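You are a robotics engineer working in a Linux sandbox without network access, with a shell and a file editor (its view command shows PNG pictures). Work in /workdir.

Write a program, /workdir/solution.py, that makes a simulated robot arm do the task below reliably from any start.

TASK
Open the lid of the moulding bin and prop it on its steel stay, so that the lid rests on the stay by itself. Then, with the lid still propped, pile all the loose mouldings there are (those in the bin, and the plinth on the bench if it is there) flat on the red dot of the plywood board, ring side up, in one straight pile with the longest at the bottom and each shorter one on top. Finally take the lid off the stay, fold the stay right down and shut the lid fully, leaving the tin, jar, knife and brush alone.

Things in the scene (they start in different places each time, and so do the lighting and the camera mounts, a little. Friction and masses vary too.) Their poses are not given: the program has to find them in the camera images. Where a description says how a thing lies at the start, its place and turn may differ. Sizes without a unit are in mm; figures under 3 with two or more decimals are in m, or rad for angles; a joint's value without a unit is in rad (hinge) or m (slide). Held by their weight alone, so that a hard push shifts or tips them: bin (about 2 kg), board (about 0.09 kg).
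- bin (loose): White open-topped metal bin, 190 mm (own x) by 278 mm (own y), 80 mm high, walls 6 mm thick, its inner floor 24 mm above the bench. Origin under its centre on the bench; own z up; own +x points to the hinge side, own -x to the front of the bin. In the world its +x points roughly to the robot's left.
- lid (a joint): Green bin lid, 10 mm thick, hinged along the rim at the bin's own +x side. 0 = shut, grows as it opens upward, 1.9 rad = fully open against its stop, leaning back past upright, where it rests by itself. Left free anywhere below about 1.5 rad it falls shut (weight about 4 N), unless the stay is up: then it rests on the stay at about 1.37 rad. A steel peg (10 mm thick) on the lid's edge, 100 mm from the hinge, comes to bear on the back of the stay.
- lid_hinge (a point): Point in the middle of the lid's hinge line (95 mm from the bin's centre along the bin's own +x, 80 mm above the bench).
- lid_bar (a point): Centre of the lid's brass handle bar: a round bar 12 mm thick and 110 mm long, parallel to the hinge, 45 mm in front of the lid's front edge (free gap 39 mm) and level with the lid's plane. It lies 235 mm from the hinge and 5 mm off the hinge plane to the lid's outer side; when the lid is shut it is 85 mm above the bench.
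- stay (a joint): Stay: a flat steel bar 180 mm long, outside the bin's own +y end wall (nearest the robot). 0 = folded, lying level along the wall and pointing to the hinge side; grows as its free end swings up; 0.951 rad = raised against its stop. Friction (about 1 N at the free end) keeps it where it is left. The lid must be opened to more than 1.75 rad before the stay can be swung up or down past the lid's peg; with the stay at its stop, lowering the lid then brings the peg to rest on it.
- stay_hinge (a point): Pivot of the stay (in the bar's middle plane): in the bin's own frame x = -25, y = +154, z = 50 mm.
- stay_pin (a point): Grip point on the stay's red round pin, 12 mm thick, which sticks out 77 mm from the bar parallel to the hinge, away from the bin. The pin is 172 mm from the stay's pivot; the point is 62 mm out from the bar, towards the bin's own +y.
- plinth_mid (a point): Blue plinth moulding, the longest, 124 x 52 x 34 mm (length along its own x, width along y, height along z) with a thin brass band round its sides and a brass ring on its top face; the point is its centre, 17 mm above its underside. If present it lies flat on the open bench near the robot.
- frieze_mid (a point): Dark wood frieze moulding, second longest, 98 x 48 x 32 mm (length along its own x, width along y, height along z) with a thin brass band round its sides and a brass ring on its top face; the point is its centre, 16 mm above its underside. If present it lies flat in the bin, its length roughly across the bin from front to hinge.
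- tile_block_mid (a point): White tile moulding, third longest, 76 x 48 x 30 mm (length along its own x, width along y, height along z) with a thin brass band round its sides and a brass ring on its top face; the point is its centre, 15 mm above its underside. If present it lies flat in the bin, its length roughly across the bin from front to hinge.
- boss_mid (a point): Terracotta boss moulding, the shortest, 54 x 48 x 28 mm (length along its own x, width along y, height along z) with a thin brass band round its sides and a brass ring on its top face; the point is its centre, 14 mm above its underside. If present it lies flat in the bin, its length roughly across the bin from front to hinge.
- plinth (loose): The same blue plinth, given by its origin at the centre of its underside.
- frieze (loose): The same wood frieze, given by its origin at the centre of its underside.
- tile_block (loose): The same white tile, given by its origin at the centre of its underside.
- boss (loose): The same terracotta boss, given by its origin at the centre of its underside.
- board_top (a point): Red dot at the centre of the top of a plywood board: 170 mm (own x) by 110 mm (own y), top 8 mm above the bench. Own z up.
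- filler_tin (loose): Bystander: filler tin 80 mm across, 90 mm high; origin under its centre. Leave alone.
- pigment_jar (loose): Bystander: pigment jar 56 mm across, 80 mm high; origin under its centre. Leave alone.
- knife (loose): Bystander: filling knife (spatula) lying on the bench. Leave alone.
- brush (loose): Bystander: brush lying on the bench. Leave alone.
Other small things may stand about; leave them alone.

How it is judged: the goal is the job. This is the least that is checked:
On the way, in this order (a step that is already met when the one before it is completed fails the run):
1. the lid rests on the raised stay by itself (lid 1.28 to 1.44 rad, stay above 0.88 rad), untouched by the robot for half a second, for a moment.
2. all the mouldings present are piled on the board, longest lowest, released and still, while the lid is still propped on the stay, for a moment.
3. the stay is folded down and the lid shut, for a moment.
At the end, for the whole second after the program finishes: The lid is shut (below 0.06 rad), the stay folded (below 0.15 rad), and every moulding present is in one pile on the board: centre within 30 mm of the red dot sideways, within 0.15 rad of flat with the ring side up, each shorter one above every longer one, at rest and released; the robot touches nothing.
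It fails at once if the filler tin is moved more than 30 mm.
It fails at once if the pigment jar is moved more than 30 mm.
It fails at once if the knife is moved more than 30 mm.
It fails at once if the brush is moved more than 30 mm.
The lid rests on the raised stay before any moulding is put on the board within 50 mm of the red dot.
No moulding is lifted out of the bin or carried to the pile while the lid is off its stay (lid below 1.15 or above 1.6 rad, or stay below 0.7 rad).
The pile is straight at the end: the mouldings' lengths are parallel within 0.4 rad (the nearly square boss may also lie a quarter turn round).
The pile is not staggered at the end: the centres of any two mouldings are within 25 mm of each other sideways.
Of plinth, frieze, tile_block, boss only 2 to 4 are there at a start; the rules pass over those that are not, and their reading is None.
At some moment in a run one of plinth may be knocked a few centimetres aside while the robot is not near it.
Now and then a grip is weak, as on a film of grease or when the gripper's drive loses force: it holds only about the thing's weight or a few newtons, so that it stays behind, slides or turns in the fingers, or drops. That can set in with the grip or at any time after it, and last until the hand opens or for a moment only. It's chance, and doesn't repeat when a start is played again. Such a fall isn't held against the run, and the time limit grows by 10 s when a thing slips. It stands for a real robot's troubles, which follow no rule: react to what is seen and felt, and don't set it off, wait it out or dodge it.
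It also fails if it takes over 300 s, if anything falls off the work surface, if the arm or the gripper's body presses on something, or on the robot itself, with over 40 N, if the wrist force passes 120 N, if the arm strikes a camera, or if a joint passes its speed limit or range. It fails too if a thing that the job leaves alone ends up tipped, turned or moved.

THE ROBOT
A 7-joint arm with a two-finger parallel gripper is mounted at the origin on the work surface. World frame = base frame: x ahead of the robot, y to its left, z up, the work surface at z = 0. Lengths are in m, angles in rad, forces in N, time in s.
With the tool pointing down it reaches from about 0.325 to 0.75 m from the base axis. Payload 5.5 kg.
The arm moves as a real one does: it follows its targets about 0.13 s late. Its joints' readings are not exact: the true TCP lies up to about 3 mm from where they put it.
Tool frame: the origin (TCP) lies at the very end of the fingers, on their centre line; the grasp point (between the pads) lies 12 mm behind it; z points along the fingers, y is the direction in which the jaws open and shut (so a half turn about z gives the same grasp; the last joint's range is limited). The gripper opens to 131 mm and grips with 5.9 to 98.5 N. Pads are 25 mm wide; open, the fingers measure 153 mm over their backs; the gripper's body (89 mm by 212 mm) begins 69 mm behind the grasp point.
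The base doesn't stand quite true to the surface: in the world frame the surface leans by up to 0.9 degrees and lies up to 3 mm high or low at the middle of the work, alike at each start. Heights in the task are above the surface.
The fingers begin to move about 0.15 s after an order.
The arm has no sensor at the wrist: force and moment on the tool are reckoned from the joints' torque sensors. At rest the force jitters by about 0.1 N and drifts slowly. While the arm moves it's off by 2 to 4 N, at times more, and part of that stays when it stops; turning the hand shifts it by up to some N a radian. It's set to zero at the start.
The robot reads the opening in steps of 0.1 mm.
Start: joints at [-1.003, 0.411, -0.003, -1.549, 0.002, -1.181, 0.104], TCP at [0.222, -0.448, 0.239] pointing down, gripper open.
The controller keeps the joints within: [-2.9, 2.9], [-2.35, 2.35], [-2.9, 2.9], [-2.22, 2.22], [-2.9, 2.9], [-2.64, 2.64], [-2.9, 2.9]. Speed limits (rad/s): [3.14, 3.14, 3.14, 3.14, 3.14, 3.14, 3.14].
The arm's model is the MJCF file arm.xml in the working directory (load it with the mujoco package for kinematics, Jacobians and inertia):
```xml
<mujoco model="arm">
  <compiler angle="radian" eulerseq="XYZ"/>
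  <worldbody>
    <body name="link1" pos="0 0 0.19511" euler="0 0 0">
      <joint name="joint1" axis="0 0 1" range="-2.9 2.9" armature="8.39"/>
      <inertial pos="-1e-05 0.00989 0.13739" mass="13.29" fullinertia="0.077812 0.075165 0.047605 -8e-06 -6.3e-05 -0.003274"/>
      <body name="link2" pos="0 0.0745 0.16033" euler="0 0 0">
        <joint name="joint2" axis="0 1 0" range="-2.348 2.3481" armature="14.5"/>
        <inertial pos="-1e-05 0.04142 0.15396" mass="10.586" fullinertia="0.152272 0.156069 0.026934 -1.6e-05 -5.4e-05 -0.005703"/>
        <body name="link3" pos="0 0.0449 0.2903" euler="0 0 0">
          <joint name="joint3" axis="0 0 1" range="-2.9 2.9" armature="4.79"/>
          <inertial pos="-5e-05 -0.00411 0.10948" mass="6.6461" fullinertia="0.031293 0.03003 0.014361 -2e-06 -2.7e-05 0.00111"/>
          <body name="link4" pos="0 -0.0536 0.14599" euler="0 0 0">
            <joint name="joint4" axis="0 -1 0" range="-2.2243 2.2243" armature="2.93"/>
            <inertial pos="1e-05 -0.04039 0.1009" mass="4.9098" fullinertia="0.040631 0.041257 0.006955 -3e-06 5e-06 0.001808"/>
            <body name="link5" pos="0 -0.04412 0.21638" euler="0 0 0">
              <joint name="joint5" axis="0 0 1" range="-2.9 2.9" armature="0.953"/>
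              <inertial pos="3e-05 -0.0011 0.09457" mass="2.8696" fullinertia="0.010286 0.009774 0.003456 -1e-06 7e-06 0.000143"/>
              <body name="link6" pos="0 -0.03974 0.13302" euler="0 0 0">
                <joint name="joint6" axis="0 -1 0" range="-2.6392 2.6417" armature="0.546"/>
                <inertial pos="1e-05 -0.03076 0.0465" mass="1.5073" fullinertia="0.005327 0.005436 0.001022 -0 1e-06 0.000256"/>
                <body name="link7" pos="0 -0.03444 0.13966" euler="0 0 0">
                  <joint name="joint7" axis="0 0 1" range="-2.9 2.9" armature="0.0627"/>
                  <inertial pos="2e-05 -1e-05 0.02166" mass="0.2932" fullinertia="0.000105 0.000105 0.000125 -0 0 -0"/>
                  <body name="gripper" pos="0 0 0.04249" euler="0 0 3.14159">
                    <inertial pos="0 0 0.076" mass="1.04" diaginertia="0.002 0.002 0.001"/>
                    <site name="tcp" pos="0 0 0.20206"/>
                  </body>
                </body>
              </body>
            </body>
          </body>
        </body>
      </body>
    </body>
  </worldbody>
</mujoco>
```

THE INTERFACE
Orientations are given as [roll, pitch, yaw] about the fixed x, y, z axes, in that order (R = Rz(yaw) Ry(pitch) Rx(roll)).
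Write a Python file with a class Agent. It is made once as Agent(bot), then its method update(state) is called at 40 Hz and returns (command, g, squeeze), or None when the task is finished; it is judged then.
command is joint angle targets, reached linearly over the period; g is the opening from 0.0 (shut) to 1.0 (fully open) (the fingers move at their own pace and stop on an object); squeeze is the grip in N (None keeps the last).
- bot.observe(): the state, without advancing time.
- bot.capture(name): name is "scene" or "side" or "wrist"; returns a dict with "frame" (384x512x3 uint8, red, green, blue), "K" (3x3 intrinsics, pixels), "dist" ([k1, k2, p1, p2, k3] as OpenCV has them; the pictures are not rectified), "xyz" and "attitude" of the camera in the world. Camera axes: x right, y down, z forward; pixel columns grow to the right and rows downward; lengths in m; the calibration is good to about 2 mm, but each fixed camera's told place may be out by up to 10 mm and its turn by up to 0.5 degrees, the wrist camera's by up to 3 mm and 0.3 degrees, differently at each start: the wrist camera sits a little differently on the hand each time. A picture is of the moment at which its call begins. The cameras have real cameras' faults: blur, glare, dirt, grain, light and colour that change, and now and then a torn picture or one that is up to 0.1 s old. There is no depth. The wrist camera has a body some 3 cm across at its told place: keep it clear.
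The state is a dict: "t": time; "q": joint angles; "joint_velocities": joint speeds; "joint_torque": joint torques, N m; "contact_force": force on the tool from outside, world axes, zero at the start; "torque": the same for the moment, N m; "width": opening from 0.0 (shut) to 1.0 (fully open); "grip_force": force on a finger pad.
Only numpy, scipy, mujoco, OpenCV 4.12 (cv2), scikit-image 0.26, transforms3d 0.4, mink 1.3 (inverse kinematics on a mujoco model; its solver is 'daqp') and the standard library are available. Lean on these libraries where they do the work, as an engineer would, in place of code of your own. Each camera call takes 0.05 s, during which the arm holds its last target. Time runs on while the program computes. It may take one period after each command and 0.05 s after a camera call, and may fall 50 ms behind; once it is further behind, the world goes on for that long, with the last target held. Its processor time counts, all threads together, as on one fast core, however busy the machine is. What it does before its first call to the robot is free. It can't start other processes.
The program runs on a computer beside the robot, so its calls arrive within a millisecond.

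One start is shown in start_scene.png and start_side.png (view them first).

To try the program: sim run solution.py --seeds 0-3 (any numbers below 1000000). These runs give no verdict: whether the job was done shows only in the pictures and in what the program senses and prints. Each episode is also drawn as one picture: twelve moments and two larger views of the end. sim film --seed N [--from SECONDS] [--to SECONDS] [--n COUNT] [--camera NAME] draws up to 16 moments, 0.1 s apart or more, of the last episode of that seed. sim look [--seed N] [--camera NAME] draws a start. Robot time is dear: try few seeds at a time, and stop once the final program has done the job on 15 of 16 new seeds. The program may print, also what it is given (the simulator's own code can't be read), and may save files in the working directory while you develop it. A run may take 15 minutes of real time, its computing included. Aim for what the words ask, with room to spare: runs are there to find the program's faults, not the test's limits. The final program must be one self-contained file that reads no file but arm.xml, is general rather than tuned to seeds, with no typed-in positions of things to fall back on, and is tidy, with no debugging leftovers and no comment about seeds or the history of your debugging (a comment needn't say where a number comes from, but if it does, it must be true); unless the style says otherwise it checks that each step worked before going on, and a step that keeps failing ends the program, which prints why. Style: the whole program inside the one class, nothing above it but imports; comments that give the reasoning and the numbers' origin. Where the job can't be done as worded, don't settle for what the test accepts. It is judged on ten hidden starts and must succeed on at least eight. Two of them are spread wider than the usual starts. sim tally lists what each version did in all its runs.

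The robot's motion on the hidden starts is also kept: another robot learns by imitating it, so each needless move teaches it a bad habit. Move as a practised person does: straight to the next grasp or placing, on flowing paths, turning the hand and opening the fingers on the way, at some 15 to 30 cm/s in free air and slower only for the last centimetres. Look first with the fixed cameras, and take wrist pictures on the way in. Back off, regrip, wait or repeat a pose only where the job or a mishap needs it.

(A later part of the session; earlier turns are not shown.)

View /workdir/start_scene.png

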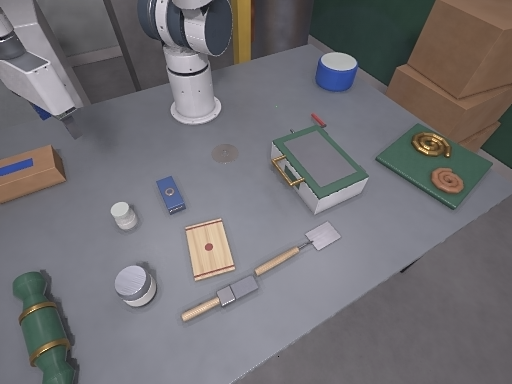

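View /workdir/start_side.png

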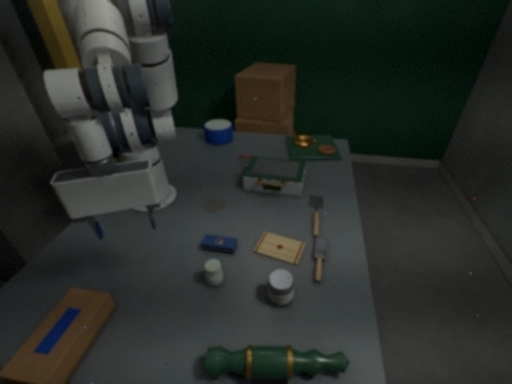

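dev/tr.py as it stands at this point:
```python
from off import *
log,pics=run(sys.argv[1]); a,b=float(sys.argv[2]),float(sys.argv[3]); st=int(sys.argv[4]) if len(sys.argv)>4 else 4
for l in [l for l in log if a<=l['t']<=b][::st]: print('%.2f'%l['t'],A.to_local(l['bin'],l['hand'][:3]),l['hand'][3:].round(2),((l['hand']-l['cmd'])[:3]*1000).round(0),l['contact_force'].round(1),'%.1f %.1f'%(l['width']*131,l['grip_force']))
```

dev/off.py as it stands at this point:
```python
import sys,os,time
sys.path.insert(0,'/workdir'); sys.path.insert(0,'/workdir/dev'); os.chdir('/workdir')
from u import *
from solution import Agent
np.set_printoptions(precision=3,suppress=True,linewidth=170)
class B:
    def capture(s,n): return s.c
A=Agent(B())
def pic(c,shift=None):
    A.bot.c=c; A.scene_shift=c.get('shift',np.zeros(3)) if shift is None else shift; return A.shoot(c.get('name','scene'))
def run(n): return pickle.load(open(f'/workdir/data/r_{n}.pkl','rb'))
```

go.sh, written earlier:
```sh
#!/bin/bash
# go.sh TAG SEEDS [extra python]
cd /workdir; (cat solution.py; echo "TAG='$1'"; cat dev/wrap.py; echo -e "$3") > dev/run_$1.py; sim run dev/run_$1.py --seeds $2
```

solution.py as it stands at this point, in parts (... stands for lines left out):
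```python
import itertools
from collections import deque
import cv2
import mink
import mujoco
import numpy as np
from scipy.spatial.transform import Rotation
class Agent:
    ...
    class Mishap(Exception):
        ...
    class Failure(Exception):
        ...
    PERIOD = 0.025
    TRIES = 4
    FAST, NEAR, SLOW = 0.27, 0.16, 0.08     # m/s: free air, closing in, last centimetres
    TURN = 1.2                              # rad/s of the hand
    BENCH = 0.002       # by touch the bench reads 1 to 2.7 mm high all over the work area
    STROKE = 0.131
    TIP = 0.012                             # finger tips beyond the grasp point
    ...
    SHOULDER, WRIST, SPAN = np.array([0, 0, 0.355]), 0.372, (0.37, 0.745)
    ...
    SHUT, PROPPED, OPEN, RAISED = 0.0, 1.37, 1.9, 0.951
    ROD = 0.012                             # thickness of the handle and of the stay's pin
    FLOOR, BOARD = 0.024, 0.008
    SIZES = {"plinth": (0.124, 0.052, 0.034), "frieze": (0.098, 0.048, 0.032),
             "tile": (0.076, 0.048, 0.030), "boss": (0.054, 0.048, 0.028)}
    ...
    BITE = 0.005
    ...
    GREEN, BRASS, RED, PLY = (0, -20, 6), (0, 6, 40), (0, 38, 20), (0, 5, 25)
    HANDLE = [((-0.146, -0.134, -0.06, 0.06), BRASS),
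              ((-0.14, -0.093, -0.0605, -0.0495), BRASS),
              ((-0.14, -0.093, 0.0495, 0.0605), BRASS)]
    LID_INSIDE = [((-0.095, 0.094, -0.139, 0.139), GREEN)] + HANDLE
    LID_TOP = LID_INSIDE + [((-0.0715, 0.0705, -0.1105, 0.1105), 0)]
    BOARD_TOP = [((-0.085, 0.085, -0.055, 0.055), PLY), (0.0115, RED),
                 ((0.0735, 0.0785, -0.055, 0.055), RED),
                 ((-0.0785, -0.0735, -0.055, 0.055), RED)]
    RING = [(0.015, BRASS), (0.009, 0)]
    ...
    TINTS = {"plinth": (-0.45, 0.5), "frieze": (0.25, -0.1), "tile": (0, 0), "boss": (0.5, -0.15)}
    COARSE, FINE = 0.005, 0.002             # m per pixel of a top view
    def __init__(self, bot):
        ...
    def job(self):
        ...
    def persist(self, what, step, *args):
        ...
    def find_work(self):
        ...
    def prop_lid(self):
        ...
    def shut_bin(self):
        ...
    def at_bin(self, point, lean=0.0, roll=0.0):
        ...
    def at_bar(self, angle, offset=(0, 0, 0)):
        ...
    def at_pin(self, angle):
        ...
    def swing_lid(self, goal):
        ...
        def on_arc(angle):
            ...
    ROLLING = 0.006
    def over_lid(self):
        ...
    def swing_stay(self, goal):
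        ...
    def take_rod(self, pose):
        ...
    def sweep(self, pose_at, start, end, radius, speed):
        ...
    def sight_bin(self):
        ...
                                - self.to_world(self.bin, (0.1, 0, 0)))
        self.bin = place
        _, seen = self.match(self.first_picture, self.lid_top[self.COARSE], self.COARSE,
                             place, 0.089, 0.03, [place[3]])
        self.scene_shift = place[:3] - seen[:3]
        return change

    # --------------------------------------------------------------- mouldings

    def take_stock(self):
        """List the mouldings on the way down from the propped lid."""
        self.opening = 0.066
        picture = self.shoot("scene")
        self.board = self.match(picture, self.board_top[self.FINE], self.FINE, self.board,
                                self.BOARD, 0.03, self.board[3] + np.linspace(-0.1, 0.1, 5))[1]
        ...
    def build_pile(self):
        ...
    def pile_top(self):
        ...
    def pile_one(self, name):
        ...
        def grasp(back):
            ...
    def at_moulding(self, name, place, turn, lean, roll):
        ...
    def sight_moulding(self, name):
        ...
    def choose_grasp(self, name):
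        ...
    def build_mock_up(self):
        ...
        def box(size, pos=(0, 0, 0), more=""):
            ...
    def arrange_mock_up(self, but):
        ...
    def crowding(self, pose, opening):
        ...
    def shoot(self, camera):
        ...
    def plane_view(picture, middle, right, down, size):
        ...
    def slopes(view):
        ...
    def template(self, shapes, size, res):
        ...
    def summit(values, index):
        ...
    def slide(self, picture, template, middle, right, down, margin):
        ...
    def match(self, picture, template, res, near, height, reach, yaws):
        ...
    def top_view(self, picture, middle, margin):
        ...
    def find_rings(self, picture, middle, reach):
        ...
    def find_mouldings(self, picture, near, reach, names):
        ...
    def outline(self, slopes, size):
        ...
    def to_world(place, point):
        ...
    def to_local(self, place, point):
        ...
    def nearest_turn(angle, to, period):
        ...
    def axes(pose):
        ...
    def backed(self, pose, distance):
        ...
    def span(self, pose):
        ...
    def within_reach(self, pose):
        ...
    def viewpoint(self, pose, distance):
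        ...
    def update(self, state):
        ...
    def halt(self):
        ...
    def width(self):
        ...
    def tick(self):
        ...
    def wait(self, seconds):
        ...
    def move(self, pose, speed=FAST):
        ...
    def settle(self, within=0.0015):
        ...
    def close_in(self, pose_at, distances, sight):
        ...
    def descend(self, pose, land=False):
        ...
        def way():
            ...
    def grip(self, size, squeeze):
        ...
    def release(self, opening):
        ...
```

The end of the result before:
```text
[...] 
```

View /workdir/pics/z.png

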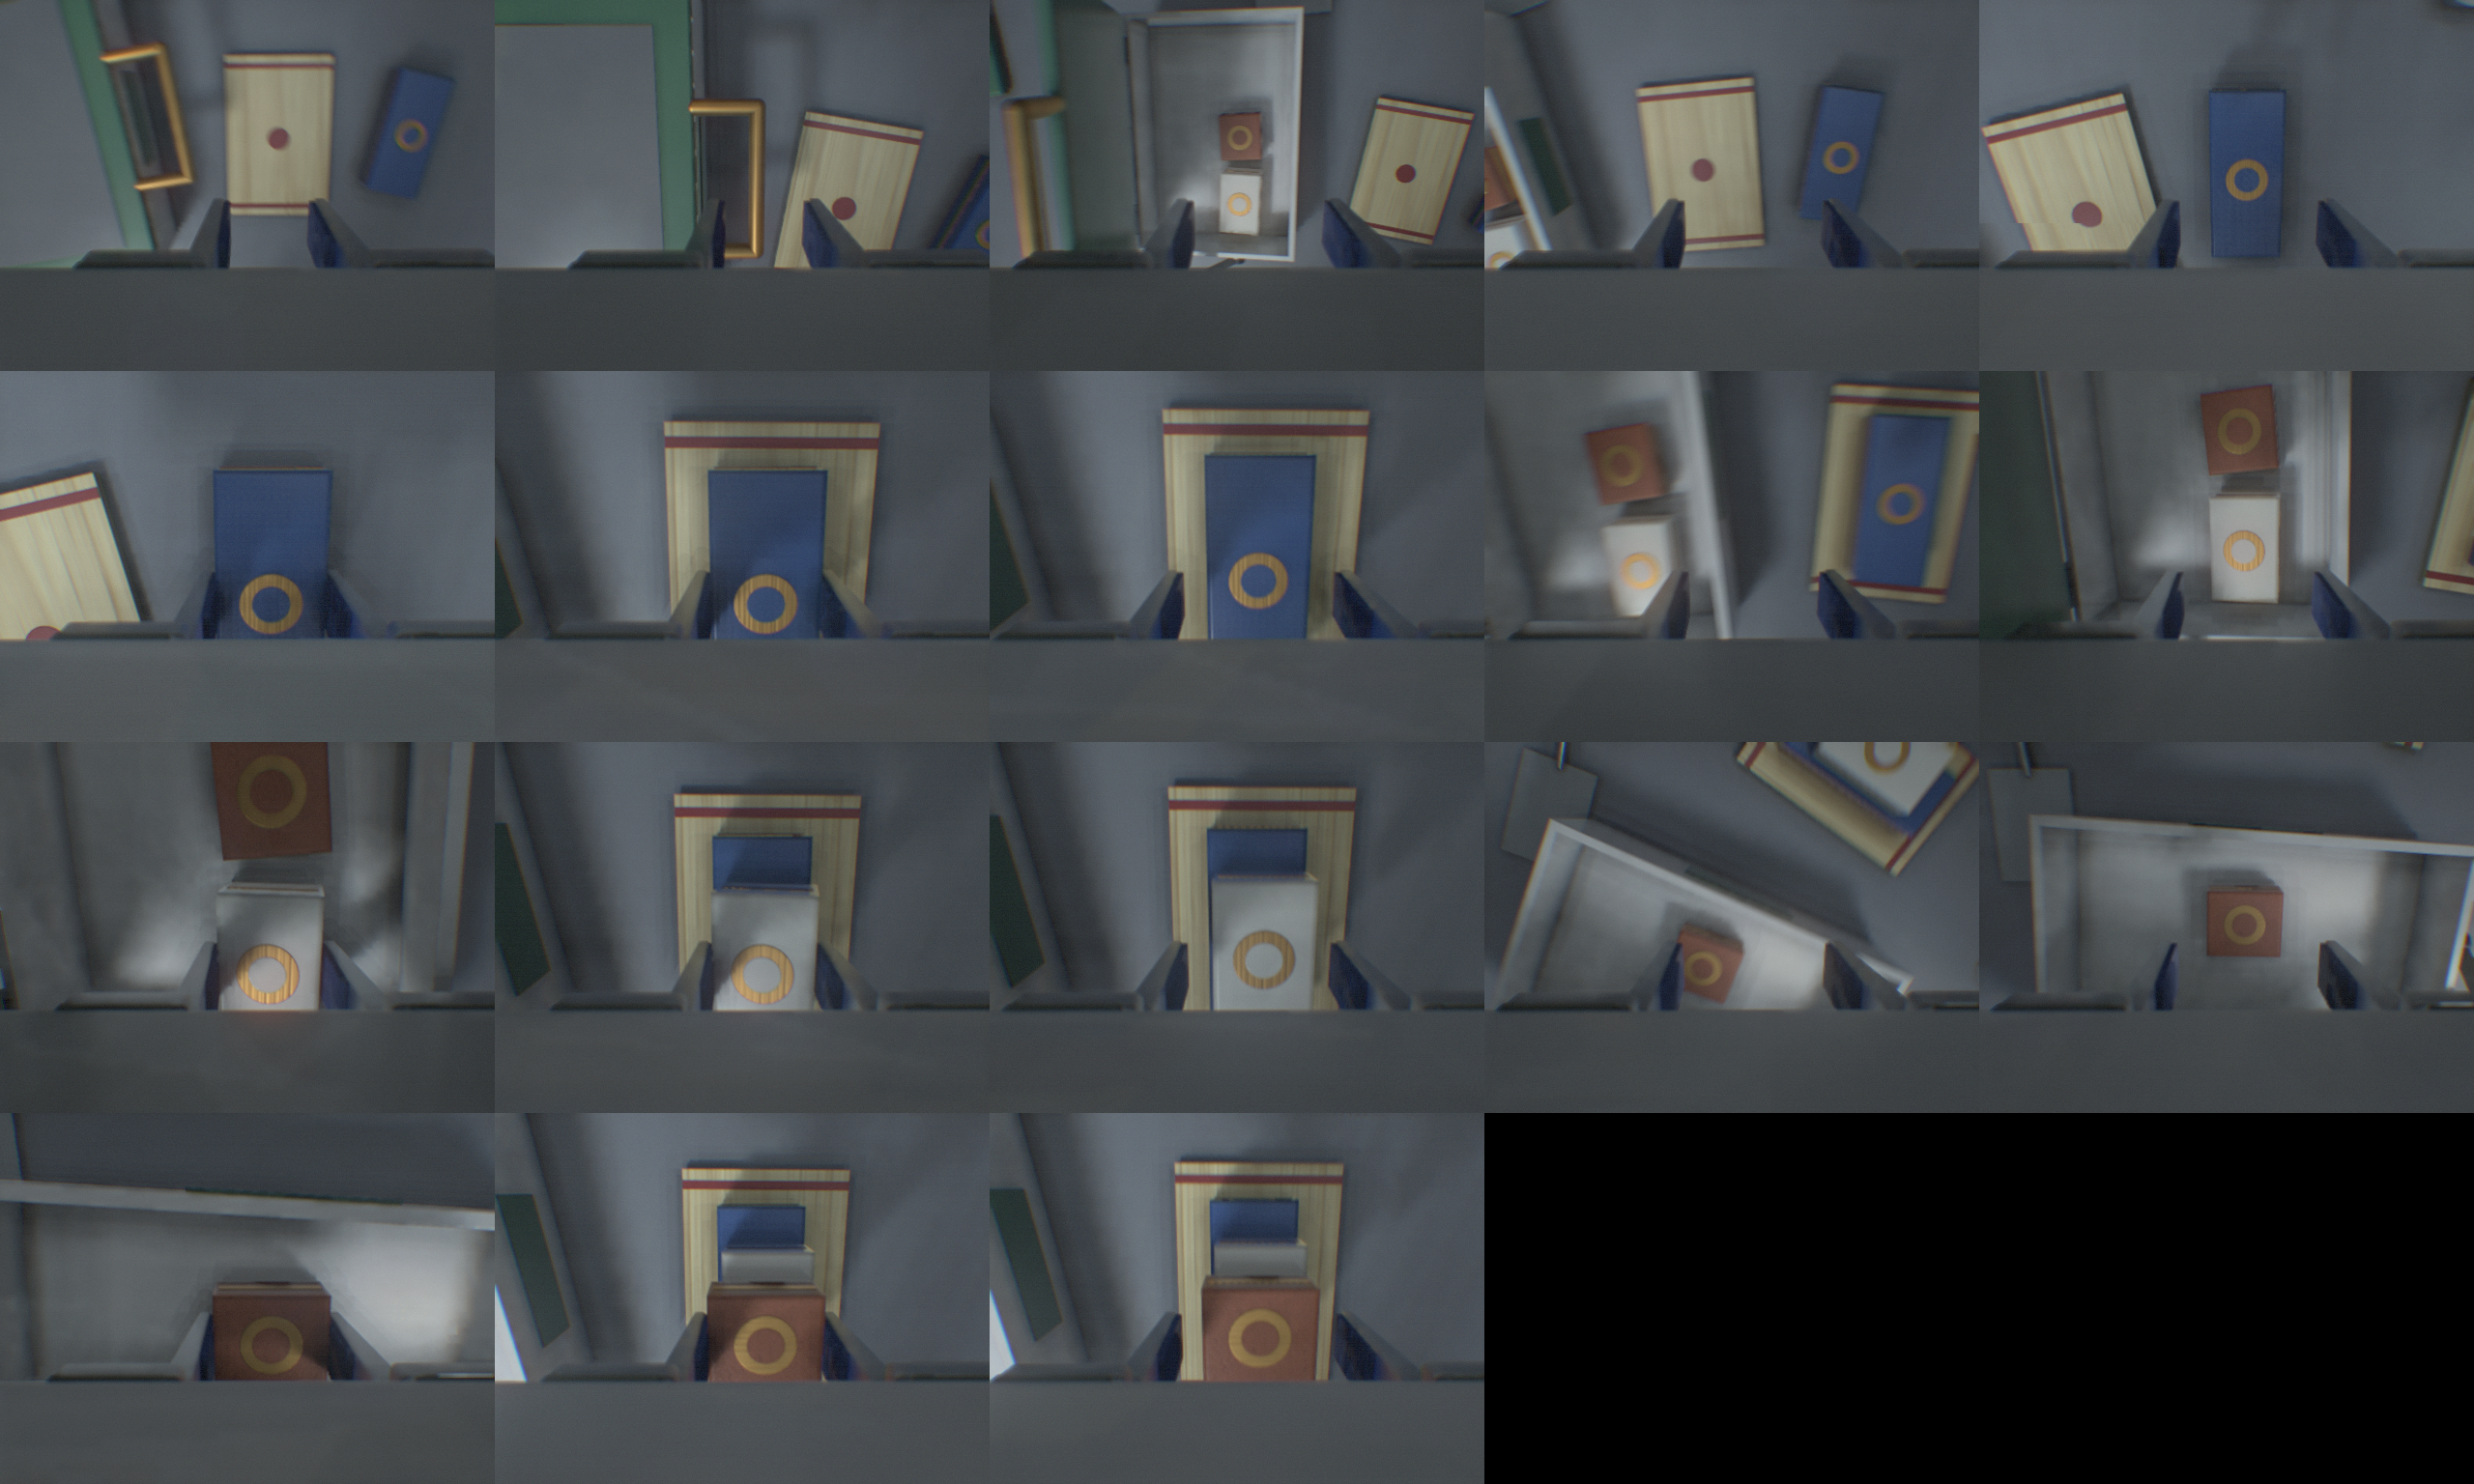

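```bash
cd /workdir; python - <<'E'
s=open('solution.py').read()
s=s.replace('''    # --------------------------------------------------------------- mouldings
''','''    def read_lid(self, picture):
        """Score and angle of the rest that the lid is at, and how far the bin has slid."""
        hinge = self.to_world(self.bin, (0.095, 0, 0.08))
        eye = -np.linalg.solve(picture[1][:, :3], picture[1][:, 3])
        found = []
        for angle in (self.SHUT, self.PROPPED, self.OPEN):
            right, down = (self.to_world(self.bin, way) - self.bin[:3]
                           for way in ((np.cos(angle), 0, -np.sin(angle)), (0, 1, 0)))
            # The camera sees the top of the shut lid and the inside of the raised one.
            middle = hinge - 0.095 * right + (0 if angle else np.array([0, 0, 0.009]))
            template = self.lid_inside if angle else self.lid_top[self.COARSE]
            score, seen = self.slide(picture, template, middle, right * self.COARSE,
                                     down * self.COARSE, 7)
            # The bin can only slide level.
            seen = eye + (seen - eye) * (middle[2] - eye[2]) / (seen[2] - eye[2])
            found.append((score, angle, seen - middle))
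        return max(found, key=lambda fit: fit[0])

    # --------------------------------------------------------------- mouldings
''')
open('solution.py','w').write(s)
E
cat > dev/x1.py <<'E'
class Agent(Agent):
    def job(s):
        yield from s.find_work()
        for name,sq,r0,r1,cage in [('A',6,0,0,9),('B',6,.5,-.15,9),('C',10,.5,-.15,.6),('D',6,0,0,.9)]:
            s.opening=.04
            yield from s.close_in(lambda up: s.at_bar(0,(0,0,up)),(.15,.05),s.sight_bin)
            b0=s.bin.copy()
            def arc(a,r0=r0):
                p=s.at_bar(a); p[5]=r0+(r1-r0)*a/1.9; return s.within_reach(p)
            yield from s.move(s.backed(arc(0),.04))
            yield from s.descend(arc(0)); yield from s.grip(.012,sq)
            for a0,a1,f in [(0,1.87,arc),(1.87,.015,lambda a:arc(a,r0*0))]:
                F=[];W=[]
                f0=s.state['contact_force']
                for _ in s.sweep(f,a0,a1,.235,.2):
                    yield
                    p=s.to_local(s.bin,s.hand[:3]); th=np.arctan2(p[2]-.08,.095-p[0])
                    s.opening=.0145 if th>(cage if a0==0 or cage>5 else .6) else 0
                    F.append(s.state['contact_force']-f0); W.append(s.width()*1000)
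                print(name,a1,'Fz',np.array(F)[::8,2].round(0),'W',np.round(W[::8],1))
                yield from s.release(.044); yield from s.wait(.3)
                print('   ',s.read_lid(s.shoot('scene')))
                if a0==0:
                    yield from s.move(f(1.9)); yield from s.settle(); yield from s.grip(.012,sq)
            yield from s.move(s.at_bar(0,(0,0,.15))); yield from s.settle(); s.sight_bin(); print('  net',s.bin-b0)
np.set_printoptions(precision=4,suppress=True,linewidth=200)
E
dev/go.sh x 0,14 "$(cat dev/x1.py)"
```

```text
seed 0: ran (33.58 s, 0.33 s of it while the program computed)
  peaks (forces smoothed over 0.04 s; joint_speed as a share of its limit): {'wrist_N': 11.77, 'joint_speed': 0.34}
  printed:
    A 1.87 Fz [ 0. -1. -6. -4. -2.  0.  2.  4.  9. -6.  1.  1.  7.  8.] W [11.8 11.8 12.  11.8 11.8 11.8 11.8 11.8 11.8 11.8 11.8 11.8 11.8 11.8]
        (0.7077490091323853, 1.9, array([0.0005, 0.0075, 0.    ]))
    A 0.015 Fz [-0.  0.  5. -2. -3. -3. -3. -6. -1. -1. -1. -0. -4. -4.] W [11.8 11.8 11.8 11.8 11.8 11.8 11.8 11.8 11.7 11.7 11.7 11.7 11.8 11.8]
        (0.4461080729961395, 0.0, array([ 0.0041, -0.0012, -0.    ]))
      net [ 0.0003 -0.0006  0.      0.0057]
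    B 1.87 Fz [ 1.  4. -7. -6. -5. -5. -4. -1.  4. -5. -5. -1.  4. -0.] W [11.8 11.8 11.8 11.8 11.8 11.8 11.8 11.8 11.8 11.8 11.8 11.8 11.8 11.8]
        (0.7355358004570007, 1.9, array([-0.0031,  0.0119,  0.    ]))
    B 0.015 Fz [-0.  6.  3. -4. -8. -8. -7. -8. -4. -2. -2. -2. -3. -2.] W [11.7 11.7 11.8 11.7 11.7 11.7 11.7 11.7 11.7 11.7 11.7 11.7 11.7 11.7]
        (0.41617119312286377, 0.0, array([-0.0014, -0.0015, -0.    ]))
      net [-0.0062 -0.0006  0.      0.0171]
    C 1.87 Fz [ 1.  3. -7. -7. -6. -5. -5. -4. -4. -7. -5. -6. -5. -6.] W [11.7 11.7 11.7 11.7 11.7 11.7 13.9 14.5 14.5 14.5 14.5 14.5 14.5 14.5]
        (0.7127833962440491, 1.9, array([-0.0048,  0.009 ,  0.    ]))
    Traceback (most recent call last):
      File "/workdir/dev/run_x.py", line 741, in update
        try: r=super().update(st)
               ~~~~~~~~~~~~~~^^^^
      File "/workdir/dev/run_x.py", line 612, in update
        next(self.script)
        ~~~~^^^^^^^^^^^^^
      File "/workdir/dev/run_x.py", line 761, in job
        for _ in s.sweep(f,a0,a1,.235,.2):
                 ~~~~~~~^^^^^^^^^^^^^^^^^
      File "/workdir/dev/run_x.py", line 231, in sweep
        yield from self.tick()
      File "/workdir/dev/run_x.py", line 641, in tick
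        raise self.Mishap("it slipped out of the fingers")
    program.Agent.Mishap: it slipped out of the fingers
    
    log x 0
seed 14: ran (43.77 s, 0.34 s of it while the program computed)
  peaks (forces smoothed over 0.04 s; joint_speed as a share of its limit): {'wrist_N': 19.57, 'joint_speed': 0.36}
  printed:
    A 1.87 Fz [-0. -1. -5. -3. -2. -2.  0.  4.  3.  4.  5. -2. -5. 10.] W [11.7 11.7 12.  11.8 11.8 11.8 11.8 11.8 11.8 11.8 11.8 11.7 11.8 11.8]
        (0.8161857724189758, 1.9, array([-0.0005,  0.0054,  0.    ]))
    A 0.015 Fz [ -2.  -1.   3.  -3. -14. -12.  -8.  -8.  -5.  -4.  -5.  -5.  -7.  -7.] W [11.8 11.8 11.8 11.8 11.7 11.7 11.7 11.7 11.7 11.7 11.8 11.8 11.8 11.8]
        (0.51897794008255, 0.0, array([ 0.002 ,  0.0016, -0.    ]))
      net [0.0016 0.0012 0.     0.0094]
    B 1.87 Fz [ 0.  2. -5. -4. -3. -1.  0.  0.  1.  2.  1. -4. -5.  3.] W [11.8 11.8 11.8 11.8 11.8 11.8 11.8 11.8 11.8 11.8 11.8 11.8 11.7 11.8]
        (0.81560218334198, 1.9, array([0.001 , 0.0057, 0.    ]))
    B 0.015 Fz [ -2.   2.   5.  -1.  -3. -13.  -4.  -0.   1.  -1.  -2.  -3.  -4.] W [11.8 11.8 11.8 11.8 11.8 11.8 11.8 11.8 11.8 11.8 11.7 11.8 11.8]
        (0.5096380710601807, 0.0, array([ 0.0036,  0.0018, -0.    ]))
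      net [0.002  0.0007 0.     0.0045]
    C 1.87 Fz [ 1.  1. -2. -2.  1.  0.  3.  3.  4.  3.  2.  3.  1.  2.] W [11.7 11.7 11.7 11.7 11.7 11.7 13.9 14.5 14.5 14.5 14.5 14.5 14.5 14.5]
        (0.8242906332015991, 1.9, array([0.0022, 0.0029, 0.    ]))
    C 0.015 Fz [-1. -2. -3. -1. -3. -2. -3. -2. -1. -3. -3. -3. -6. 16.] W [11.7 13.5 14.5 14.5 14.5 14.5 14.5 14.5 14.5 14.5 12.9 11.7 11.7 11.7]
        (0.5131646990776062, 0.0, array([ 0.003 ,  0.0015, -0.    ]))
      net [-0.0004  0.0006  0.      0.0183]
    D 1.87 Fz [ 1. -1. -5. -2. -2. -3. -1.  3. -1. -1.  0.  1. -2. -0.] W [11.8 11.8 12.  11.8 11.8 11.7 11.8 11.8 14.4 14.5 14.5 14.5 14.5 14.5]
        (0.8071790337562561, 1.9, array([0.0009, 0.008 , 0.    ]))
    Traceback (most recent call last):
      File "/workdir/dev/run_x.py", line 741, in update
        try: r=super().update(st)
               ~~~~~~~~~~~~~~^^^^
      File "/workdir/dev/run_x.py", line 612, in update
        next(self.script)
        ~~~~^^^^^^^^^^^^^
      File "/workdir/dev/run_x.py", line 761, in job
        for _ in s.sweep(f,a0,a1,.235,.2):
                 ~~~~~~~^^^^^^^^^^^^^^^^^
      File "/workdir/dev/run_x.py", line 231, in sweep
        yield from self.tick()
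      File "/workdir/dev/run_x.py", line 641, in tick
        raise self.Mishap("it slipped out of the fingers")
    program.Agent.Mishap: it slipped out of the fingers
    
    log x 14
seed 0 drawn, picture: /workdir/pics/film_35_0.png
seed 14 drawn, picture: /workdir/pics/film_35_14.png
2 run
```

```bash
cd /workdir; python dev/tr.py x_0 29.5 33 3; echo; python dev/tr.py x_14 39.8 44 3
```

```text
29.51 [ 0.169 -0.     0.303] [ 0.07 -0.01 -0.14] [ 0. -3.  1.] [-7.5 -2.9 -1.3] 44.1 0.0
29.58 [ 0.169 -0.     0.303] [ 0.07 -0.01 -0.14] [ 1. -5.  2.] [-8.3 -2.6 -1.6] 44.1 0.0
29.66 [0.171 0.    0.303] [ 0.07 -0.01 -0.15] [-0. -4.  2.] [-6.5 -3.6 -1.6] 44.1 0.0
29.73 [0.174 0.    0.302] [ 0.07 -0.01 -0.15] [-0. -1.  1.] [-6.3 -1.5 -1.3] 44.1 0.0
29.81 [0.176 0.    0.302] [ 0.07 -0.02 -0.15] [-0.  1.  1.] [-7.3 -0.7 -1.2] 44.1 0.0
29.88 [ 0.176 -0.     0.302] [ 0.07 -0.02 -0.15] [0. 1. 1.] [-7.5 -1.  -0.8] 44.1 0.0
29.96 [ 0.176 -0.001  0.302] [ 0.07 -0.02 -0.15] [0. 1. 1.] [-7.6 -1.6 -0.5] 39.0 0.0
30.03 [ 0.176 -0.001  0.302] [ 0.07 -0.02 -0.15] [1. 1. 1.] [-7.  -1.7 -0.5] 24.1 0.0
30.11 [ 0.177 -0.     0.301] [ 0.07 -0.02 -0.15] [0. 1. 1.] [-7.3 -1.6  1.8] 11.7 10.0
30.18 [ 0.177 -0.     0.301] [ 0.07 -0.02 -0.15] [0. 1. 1.] [-6.9  0.   2.8] 11.7 10.0
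30.26 [ 0.177 -0.     0.301] [ 0.07 -0.02 -0.15] [ 0.  4. -0.] [-6.4  0.5  3.7] 11.7 10.0
30.33 [ 0.177 -0.     0.301] [ 0.07 -0.02 -0.15] [-0. 11. -3.] [-6.   0.7  4.9] 11.7 10.0
30.41 [ 0.175 -0.     0.3  ] [ 0.08 -0.01 -0.15] [-1. 22. -7.] [-6.5  1.4  0.1] 13.9 0.6
30.48 [0.166 0.    0.3  ] [ 0.08 -0.   -0.15] [ -2.  28. -11.] [-6.8  1.6 -1.4] 14.4 0.5
30.56 [0.152 0.    0.303] [ 0.07  0.   -0.15] [ -2.  28. -10.] [-7.2 -1.5 -2.6] 14.5 0.4
30.63 [0.135 0.001 0.308] [ 0.07  0.   -0.14] [-3. 27. -6.] [-8.2 -0.9 -1.7] 14.5 0.3
30.71 [0.119 0.    0.312] [ 0.07  0.   -0.14] [-2. 26. -2.] [-7.3 -1.5  1.3] 14.5 0.2
30.78 [0.105 0.    0.314] [ 0.07  0.   -0.13] [-2. 26. -0.] [-4.3 -1.4 -1.2] 14.5 0.2
30.86 [0.09  0.    0.314] [ 0.07  0.   -0.13] [-2. 26.  2.] [-7.  -1.7 -1.5] 14.5 0.1
30.93 [0.075 0.    0.314] [ 0.07  0.   -0.12] [-2. 26.  4.] [-8.   0.2 -1.8] 14.5 0.1
31.01 [0.06  0.    0.312] [ 0.07  0.   -0.12] [-2. 25.  5.] [-5.8 -1.9 -1.1] 14.5 0.0
31.08 [0.046 0.001 0.31 ] [ 0.07  0.   -0.11] [-2. 25.  7.] [-7.3 -0.7  0.5] 14.5 0.0
31.16 [0.031 0.001 0.306] [ 0.07  0.   -0.11] [-2. 24.  9.] [-7.7 -1.5 -0.6] 14.5 0.0
31.23 [0.017 0.001 0.302] [ 0.07  0.   -0.1 ] [-2. 24. 11.] [-6.8 -2.1 -1.7] 14.5 0.1
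31.31 [0.003 0.001 0.297] [ 0.07  0.   -0.1 ] [-2. 23. 13.] [-6.  -1.  -1.3] 14.5 0.1
31.38 [-0.011  0.001  0.291] [ 0.07  0.   -0.09] [-2. 22. 14.] [-6.5 -0.7 -1.5] 14.5 0.2
31.46 [-0.024  0.001  0.284] [ 0.07  0.   -0.09] [-2. 21. 16.] [-8.5 -1.7  0.1] 14.5 0.2
31.53 [-0.036  0.001  0.277] [ 0.07  0.   -0.08] [-2. 20. 17.] [-7.5 -1.2 -0.3] 14.5 0.3
31.61 [-0.049  0.001  0.27 ] [ 0.07  0.   -0.07] [-2. 19. 20.] [-7.5 -3.1 -0.9] 14.5 0.3
31.68 [-0.06   0.     0.263] [ 0.07 -0.   -0.07] [-2. 18. 24.] [-6.5 -2.  -1.1] 14.5 0.2
31.76 [-0.071  0.     0.254] [ 0.07 -0.01 -0.06] [-1. 17. 26.] [-7.7 -1.  -1.1] 14.5 0.0
31.83 [-0.081  0.     0.243] [ 0.07 -0.01 -0.06] [-1. 15. 27.] [-4.6 -0.6 -0. ] 14.5 0.0
31.91 [-0.091  0.     0.232] [ 0.07 -0.01 -0.05] [-1. 14. 28.] [-5.8 -1.4  0.1] 14.5 0.0
31.98 [-0.1   0.    0.22] [ 0.07 -0.01 -0.05] [-1. 12. 29.] [-6.5 -1.5 -0.6] 14.5 0.0
32.06 [-0.108  0.     0.207] [ 0.07 -0.   -0.04] [-1. 11. 30.] [-7.2 -1.8 -0.2] 14.5 0.0
32.13 [-0.115 -0.     0.194] [ 0.07 -0.   -0.04] [-1.  9. 31.] [-6.7 -2.   0.8] 14.5 0.0
32.21 [-0.122 -0.     0.181] [ 0.07 -0.   -0.03] [-0.  8. 32.] [-8.1 -1.1  0.1] 12.7 0.0
32.28 [-0.127 -0.     0.167] [ 0.07 -0.   -0.03] [-0.  5. 28.] [-7.4 -1.2  0.5] 3.3 0.0

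39.82 [ 0.17  -0.     0.303] [ 0.11 -0.19  0.  ] [ 1. -5.  1.] [ 1.9 -0.5 -0.8] 44.1 0.0
39.89 [ 0.172 -0.     0.302] [ 0.11 -0.19 -0.  ] [ 1. -4.  1.] [ 0.3  0.3 -1.2] 44.1 0.0
39.97 [ 0.174 -0.     0.301] [ 0.11 -0.19  0.  ] [ 0. -1.  0.] [ 0.5  1.1 -1.8] 44.1 0.0
40.04 [0.176 0.    0.301] [ 0.11 -0.19  0.  ] [-0.  0. -0.] [ 0.1  0.3 -0.4] 44.1 0.0
40.12 [0.176 0.    0.301] [ 0.11 -0.19  0.  ] [-0.  0. -0.] [-0.4  0.   0.1] 44.1 0.0
40.19 [ 0.176 -0.     0.301] [ 0.11 -0.19  0.  ] [0. 0. 0.] [-0.1  0.1 -0.1] 34.5 0.0
40.27 [ 0.176 -0.     0.301] [ 0.11 -0.19  0.  ] [0. 1. 0.] [-0.2  2.   0.8] 18.6 0.5
40.34 [ 0.176 -0.     0.301] [ 0.11 -0.19  0.  ] [0. 1. 0.] [-0.4  2.3  2.6] 11.7 6.0
40.42 [ 0.176 -0.     0.301] [ 0.11 -0.19  0.  ] [ 0.  1. -0.] [0.2 2.1 1.6] 11.7 6.0
40.49 [ 0.176 -0.     0.301] [ 0.11 -0.19  0.  ] [-0.  6. -1.] [0.7 2.3 1.4] 11.7 6.0
40.57 [ 0.176 -0.     0.301] [ 0.11 -0.19  0.  ] [-1. 15. -4.] [1.1 1.5 0.2] 12.7 0.2
40.64 [ 0.173 -0.     0.301] [ 0.12 -0.19 -0.  ] [-3. 25. -8.] [-0.8  4.8  1.9] 14.1 0.7
40.72 [0.162 0.    0.301] [ 0.12 -0.18 -0.01] [ -4.  29. -11.] [ 0.8  3.7 -0.9] 14.4 0.5
40.79 [0.147 0.001 0.304] [ 0.12 -0.18 -0.  ] [-4. 28. -9.] [ 1.7  2.9 -0.6] 14.5 0.3
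40.87 [0.13  0.001 0.308] [ 0.11 -0.17 -0.  ] [-4. 27. -7.] [ 1.1  2.1 -0.5] 14.5 0.2
40.94 [0.115 0.001 0.31 ] [ 0.11 -0.17 -0.  ] [-4. 26. -4.] [ 0.8  3.5 -0.8] 14.5 0.2
41.02 [0.1   0.001 0.311] [ 0.11 -0.16 -0.  ] [-4. 26. -3.] [ 1.3  3.3 -0.5] 14.5 0.2
41.09 [0.085 0.001 0.311] [ 0.11 -0.15 -0.  ] [-4. 26. -1.] [ 0.9  2.  -1.7] 14.5 0.1
41.17 [0.07  0.001 0.311] [ 0.11 -0.15 -0.  ] [-4. 25.  2.] [ 0.9  1.  -0.7] 14.5 0.1
41.24 [0.055 0.001 0.311] [ 0.11 -0.14 -0.  ] [-4. 25.  6.] [ 0.4  0.7 -0.9] 14.5 0.0
41.32 [0.041 0.001 0.311] [ 0.11 -0.14 -0.  ] [-3. 24. 10.] [ 0.2  1.8 -0.1] 14.5 0.0
41.39 [0.026 0.001 0.308] [ 0.11 -0.13 -0.  ] [-3. 24. 12.] [-0.4  0.1 -0.6] 14.5 0.1
41.47 [0.012 0.001 0.303] [ 0.11 -0.12 -0.  ] [-3. 23. 14.] [ 0.1  2.3 -0.8] 14.5 0.1
41.54 [-0.001  0.001  0.297] [ 0.11 -0.12 -0.  ] [-3. 23. 15.] [1.4 0.4 0.7] 14.5 0.2
41.62 [-0.014  0.001  0.29 ] [ 0.11 -0.11 -0.  ] [-3. 22. 16.] [ 0.7 -0.1  1.2] 14.5 0.3
41.69 [-0.027  0.     0.282] [ 0.11 -0.1  -0.  ] [-3. 22. 17.] [-0.3 -0.7 -0. ] 14.5 0.3
41.77 [-0.039  0.001  0.273] [ 0.11 -0.09 -0.  ] [-3. 21. 17.] [-0.   1.9  1.9] 14.5 0.3
41.84 [-0.05   0.001  0.264] [ 0.11 -0.07 -0.  ] [-4. 20. 18.] [ 1.4  1.  -0.6] 14.5 0.3
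41.92 [-0.061  0.001  0.254] [ 0.11 -0.06 -0.  ] [-3. 19. 19.] [-0.3 -0.7 -0.8] 14.5 0.3
41.99 [-0.072  0.001  0.244] [ 0.11 -0.06 -0.  ] [-3. 18. 21.] [ 0.8  1.5 -0.9] 14.5 0.4
42.07 [-0.082  0.     0.233] [ 0.11 -0.05 -0.  ] [-2. 17. 22.] [0.5 0.7 0.2] 14.5 0.4
42.14 [-0.091  0.     0.222] [ 0.11 -0.04 -0.  ] [-2. 16. 23.] [-0.8 -0.9 -1.3] 14.5 0.4
42.22 [-0.1   0.    0.21] [ 0.11 -0.03  0.  ] [-2. 14. 24.] [ 0.7 -2.5 -0.4] 14.5 0.5
42.29 [-0.107 -0.     0.197] [ 0.11 -0.02  0.  ] [-1. 13. 25.] [ 1.1  0.9 -0.6] 14.5 0.0
42.37 [-0.114 -0.     0.184] [ 0.11 -0.01  0.  ] [-1. 12. 25.] [0.3 1.8 0.7] 14.5 0.0
42.44 [-0.12  -0.002  0.171] [ 0.11 -0.01  0.  ] [ 0. 11. 26.] [ 0.9  0.7 -0.9] 5.7 0.0
```

```bash
cd /workdir; cat > dev/t3.py <<'E'
from off import *
PL=[((-.062,.062,-.026,.026),(0,8,-32)),(.015,(0,5,20)),(.009,(0,8,-32))]
T=A.template(PL,(.15,.08),.005)
for s in range(24):
    o=[]
    for cam in ['scene','side']:
        p=pic(load(s)[cam][0]); t=time.time()
        sc,pl=A.match(p,T,.005,np.array([.5,-.15]),.034,.25,np.arange(-1.6,1.6,.2)); t=time.time()-t
        v=A.plane_view(p,pl[:3]+[0,0,.034],.005*np.array([np.cos(pl[3]),np.sin(pl[3]),0]),.005*np.array([-np.sin(pl[3]),np.cos(pl[3]),0]),(41,27))
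        o.append('%.2f %s in %s out %s'%(sc,pl[[0,1,3]].round(2),np.median(v[10:17,10:31].reshape(-1,3),0).round(),np.median(v.reshape(-1,3),0).round()))
    r=A.find_mouldings(pic(load(s)['scene'][0]),np.array([.5,-.1,.002,0]),.3,['plinth'])
    print(s,*o,[round(float(x[0]),2) for x in r],round(t,3))
log,pics=run('a_1'); c=pics[-6]
A.bin=c['bin'];A.board=c['board'];A.loose={};A.pile=[]
for x in [-.034,-.029,-.024]:
  for y in [0,.1]:
    A.arrange_mock_up('boss'); pl=np.r_[A.to_world(A.bin,(x,y,.024)),A.bin[3]-np.pi/2]
    print(x,y,[[round(1000*A.crowding(A.backed(A.at_moulding('boss',pl,0,0,r),b),.066)) for b in (0,.03,.08,.13)] for r in (.14,.16,.18,.2,.22,.25)])
E
python dev/t3.py
```

```text
0 0.45 [ 0.65 -0.06  0.39] in [44. -2.  0.] out [48. -2.  4.] 0.38 [ 0.71 -0.08 -0.25] in [41. -2.  3.] out [45. -2.  7.] [] 0.044
1 0.88 [ 0.55 -0.22 -0.33] in [ 52.   1. -20.] out [53. -2. -3.] 0.84 [ 0.55 -0.23 -0.31] in [ 27.   1. -18.] out [31. -2. -1.] [1.66] 0.044
2 0.26 [0.57 0.07 1.4 ] in [47. -4.  2.] out [53. -3.  1.] 0.30 [ 0.68 -0.22  0.38] in [75. -1. -1.] out [81. -1. -1.] [] 0.044
3 0.90 [ 0.49 -0.2   0.06] in [ 45.   6. -31.] out [56.  0. -1.] 0.83 [ 0.49 -0.21  0.03] in [ 14.   1. -11.] out [22. -1.  4.] [1.58] 0.044
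4 0.86 [ 0.43 -0.1  -0.05] in [ 55.   3. -22.] out [63. -0. -4.] 0.77 [ 0.43 -0.11 -0.07] in [ 17.   1. -10.] out [22.  1.  4.] [1.61] 0.044
5 0.32 [ 0.48 -0.02 -0.64] in [57.  0. -1.] out [56.  0. -0.] 0.29 [ 0.75 -0.22 -1.6 ] in [79.  1. -2.] out [80.  1. -1.] [] 0.043
6 0.73 [ 0.54 -0.13  0.31] in [65.  1. -9.] out [64.  0. -0.] 0.80 [ 0.54 -0.13  0.29] in [ 15.   2. -14.] out [21. -1. -0.] [1.43] 0.042
7 0.85 [ 0.44 -0.23 -0.31] in [ 34.   3. -18.] out [39.  0. -3.] 0.89 [ 0.44 -0.23 -0.32] in [ 50.   2. -27.] out [63. -3.  1.] [1.49] 0.043
8 0.91 [ 0.51 -0.22 -0.55] in [ 46.   7. -33.] out [61.  2. -8.] 0.84 [ 0.5  -0.23 -0.54] in [ 36.   1. -19.] out [44. -3. -1.] [1.59] 0.043
9 0.94 [ 0.5  -0.21 -0.39] in [ 44.   4. -28.] out [59.  1. -1.] 0.40 [ 0.5  -0.24  0.02] in [85.  1. -3.] out [83.  0. -1.] [1.64, 0.97] 0.042
10 0.85 [ 0.43 -0.04  0.32] in [ 66.   2. -18.] out [65. -1. -1.] 0.73 [ 0.43 -0.04  0.32] in [ 23.   1. -11.] out [27. -2. -0.] [1.57] 0.042
11 0.91 [ 0.41 -0.08 -0.01] in [ 41.   4. -25.] out [52. -2. -1.] 0.85 [ 0.41 -0.08  0.01] in [ 49.   5. -27.] out [56. -2. -5.] [1.57, 0.9] 0.042
12 0.86 [ 0.53 -0.08  0.13] in [ 49.   4. -24.] out [65.  1. -3.] 0.81 [ 0.51 -0.08  0.18] in [ 18.   1. -16.] out [32. -4. -2.] [1.6] 0.043
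13 0.90 [ 0.44 -0.12 -0.09] in [ 41.   6. -30.] out [58. -1. -3.] 0.69 [ 0.43 -0.12 -0.1 ] in [ 19.   0. -10.] out [23. -2. -1.] [1.58, 0.95] 0.043
14 0.93 [ 0.49 -0.2  -0.26] in [ 51.   4. -31.] out [65. -2.  1.] 0.89 [ 0.49 -0.22 -0.27] in [ 59.   4. -36.] out [74. -4. -2.] [1.62] 0.041
15 0.86 [ 0.43 -0.03  0.25] in [ 33.   2. -20.] out [42. -3. -2.] 0.82 [ 0.43 -0.04  0.26] in [ 29.   2. -19.] out [40. -3. -0.] [1.52] 0.043
16 0.25 [ 0.6  -0.44 -0.38] in [67.  1. -3.] out [68.  1. -3.] 0.26 [ 0.76 -0.12  0.6 ] in [59. -1.  1.] out [59. -1.  1.] [] 0.041
17 0.92 [ 0.49 -0.3  -0.01] in [ 41.   2. -20.] out [58. -3.  1.] 0.42 [ 0.48 -0.3   0.02] in [93. -1.  2.] out [84. -2.  6.] [1.73] 0.042
18 0.72 [ 0.51 -0.18  0.19] in [74. -0. -5.] out [73. -1.  2.] 0.87 [ 0.5  -0.17  0.17] in [ 53.   4. -27.] out [62. -2. -1.] [1.33] 0.042
19 0.35 [ 0.74 -0.26  0.77] in [70. -1.  1.] out [70. -2.  1.] 0.33 [ 0.57 -0.39 -1.6 ] in [69.  0. -2.] out [54. -1. -0.] [] 0.042
20 0.89 [ 0.39 -0.18 -0.38] in [ 32.   4. -22.] out [43.  1. -2.] 0.83 [ 0.39 -0.2  -0.37] in [ 15.   2. -16.] out [23. -1. -1.] [1.55] 0.042
21 0.77 [ 0.42 -0.14  0.34] in [ 43.   1. -12.] out [44. -1. -3.] 0.84 [ 0.42 -0.15  0.3 ] in [ 39.   2. -24.] out [48. -2. -1.] [1.09] 0.042
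22 0.27 [ 0.74 -0.19  1.23] in [57.  1. -2.] out [68. -0. -1.] 0.29 [ 0.73 -0.21  1.17] in [49. -1. -2.] out [61. -2. -2.] [] 0.042
23 0.87 [ 0.49 -0.07  0.09] in [ 35.  -2. -21.] out [44. -6.  2.] 0.83 [ 0.48 -0.08  0.15] in [ 42.   7. -32.] out [50.  1. -9.] [1.46] 0.043
-0.034 0 [[0, 0, 1, 1], [0, 0, 0, 0], [0, 0, 0, 0], [0, 0, 0, 0], [1, 1, 0, 0], [2, 2, 0, 0]]
-0.034 0.1 [[5, 6, 1, 1], [5, 6, 0, 0], [6, 6, 0, 0], [6, 6, 0, 0], [5, 1, 0, 0], [6, 2, 0, 0]]
-0.029 0 [[1, 4, 6, 6], [0, 0, 1, 1], [0, 0, 0, 0], [0, 0, 0, 0], [0, 0, 0, 0], [0, 0, 0, 0]]
-0.029 0.1 [[5, 6, 6, 6], [5, 6, 1, 1], [6, 6, 0, 0], [6, 6, 0, 0], [5, 5, 0, 0], [6, 0, 0, 0]]
-0.024 0 [[6, 9, 11, 11], [3, 5, 6, 6], [0, 0, 1, 1], [0, 0, 0, 0], [0, 0, 0, 0], [0, 0, 0, 0]]
-0.024 0.1 [[6, 9, 11, 11], [5, 6, 6, 6], [6, 6, 1, 1], [6, 6, 0, 0], [5, 5, 0, 0], [6, 6, 0, 0]]
```

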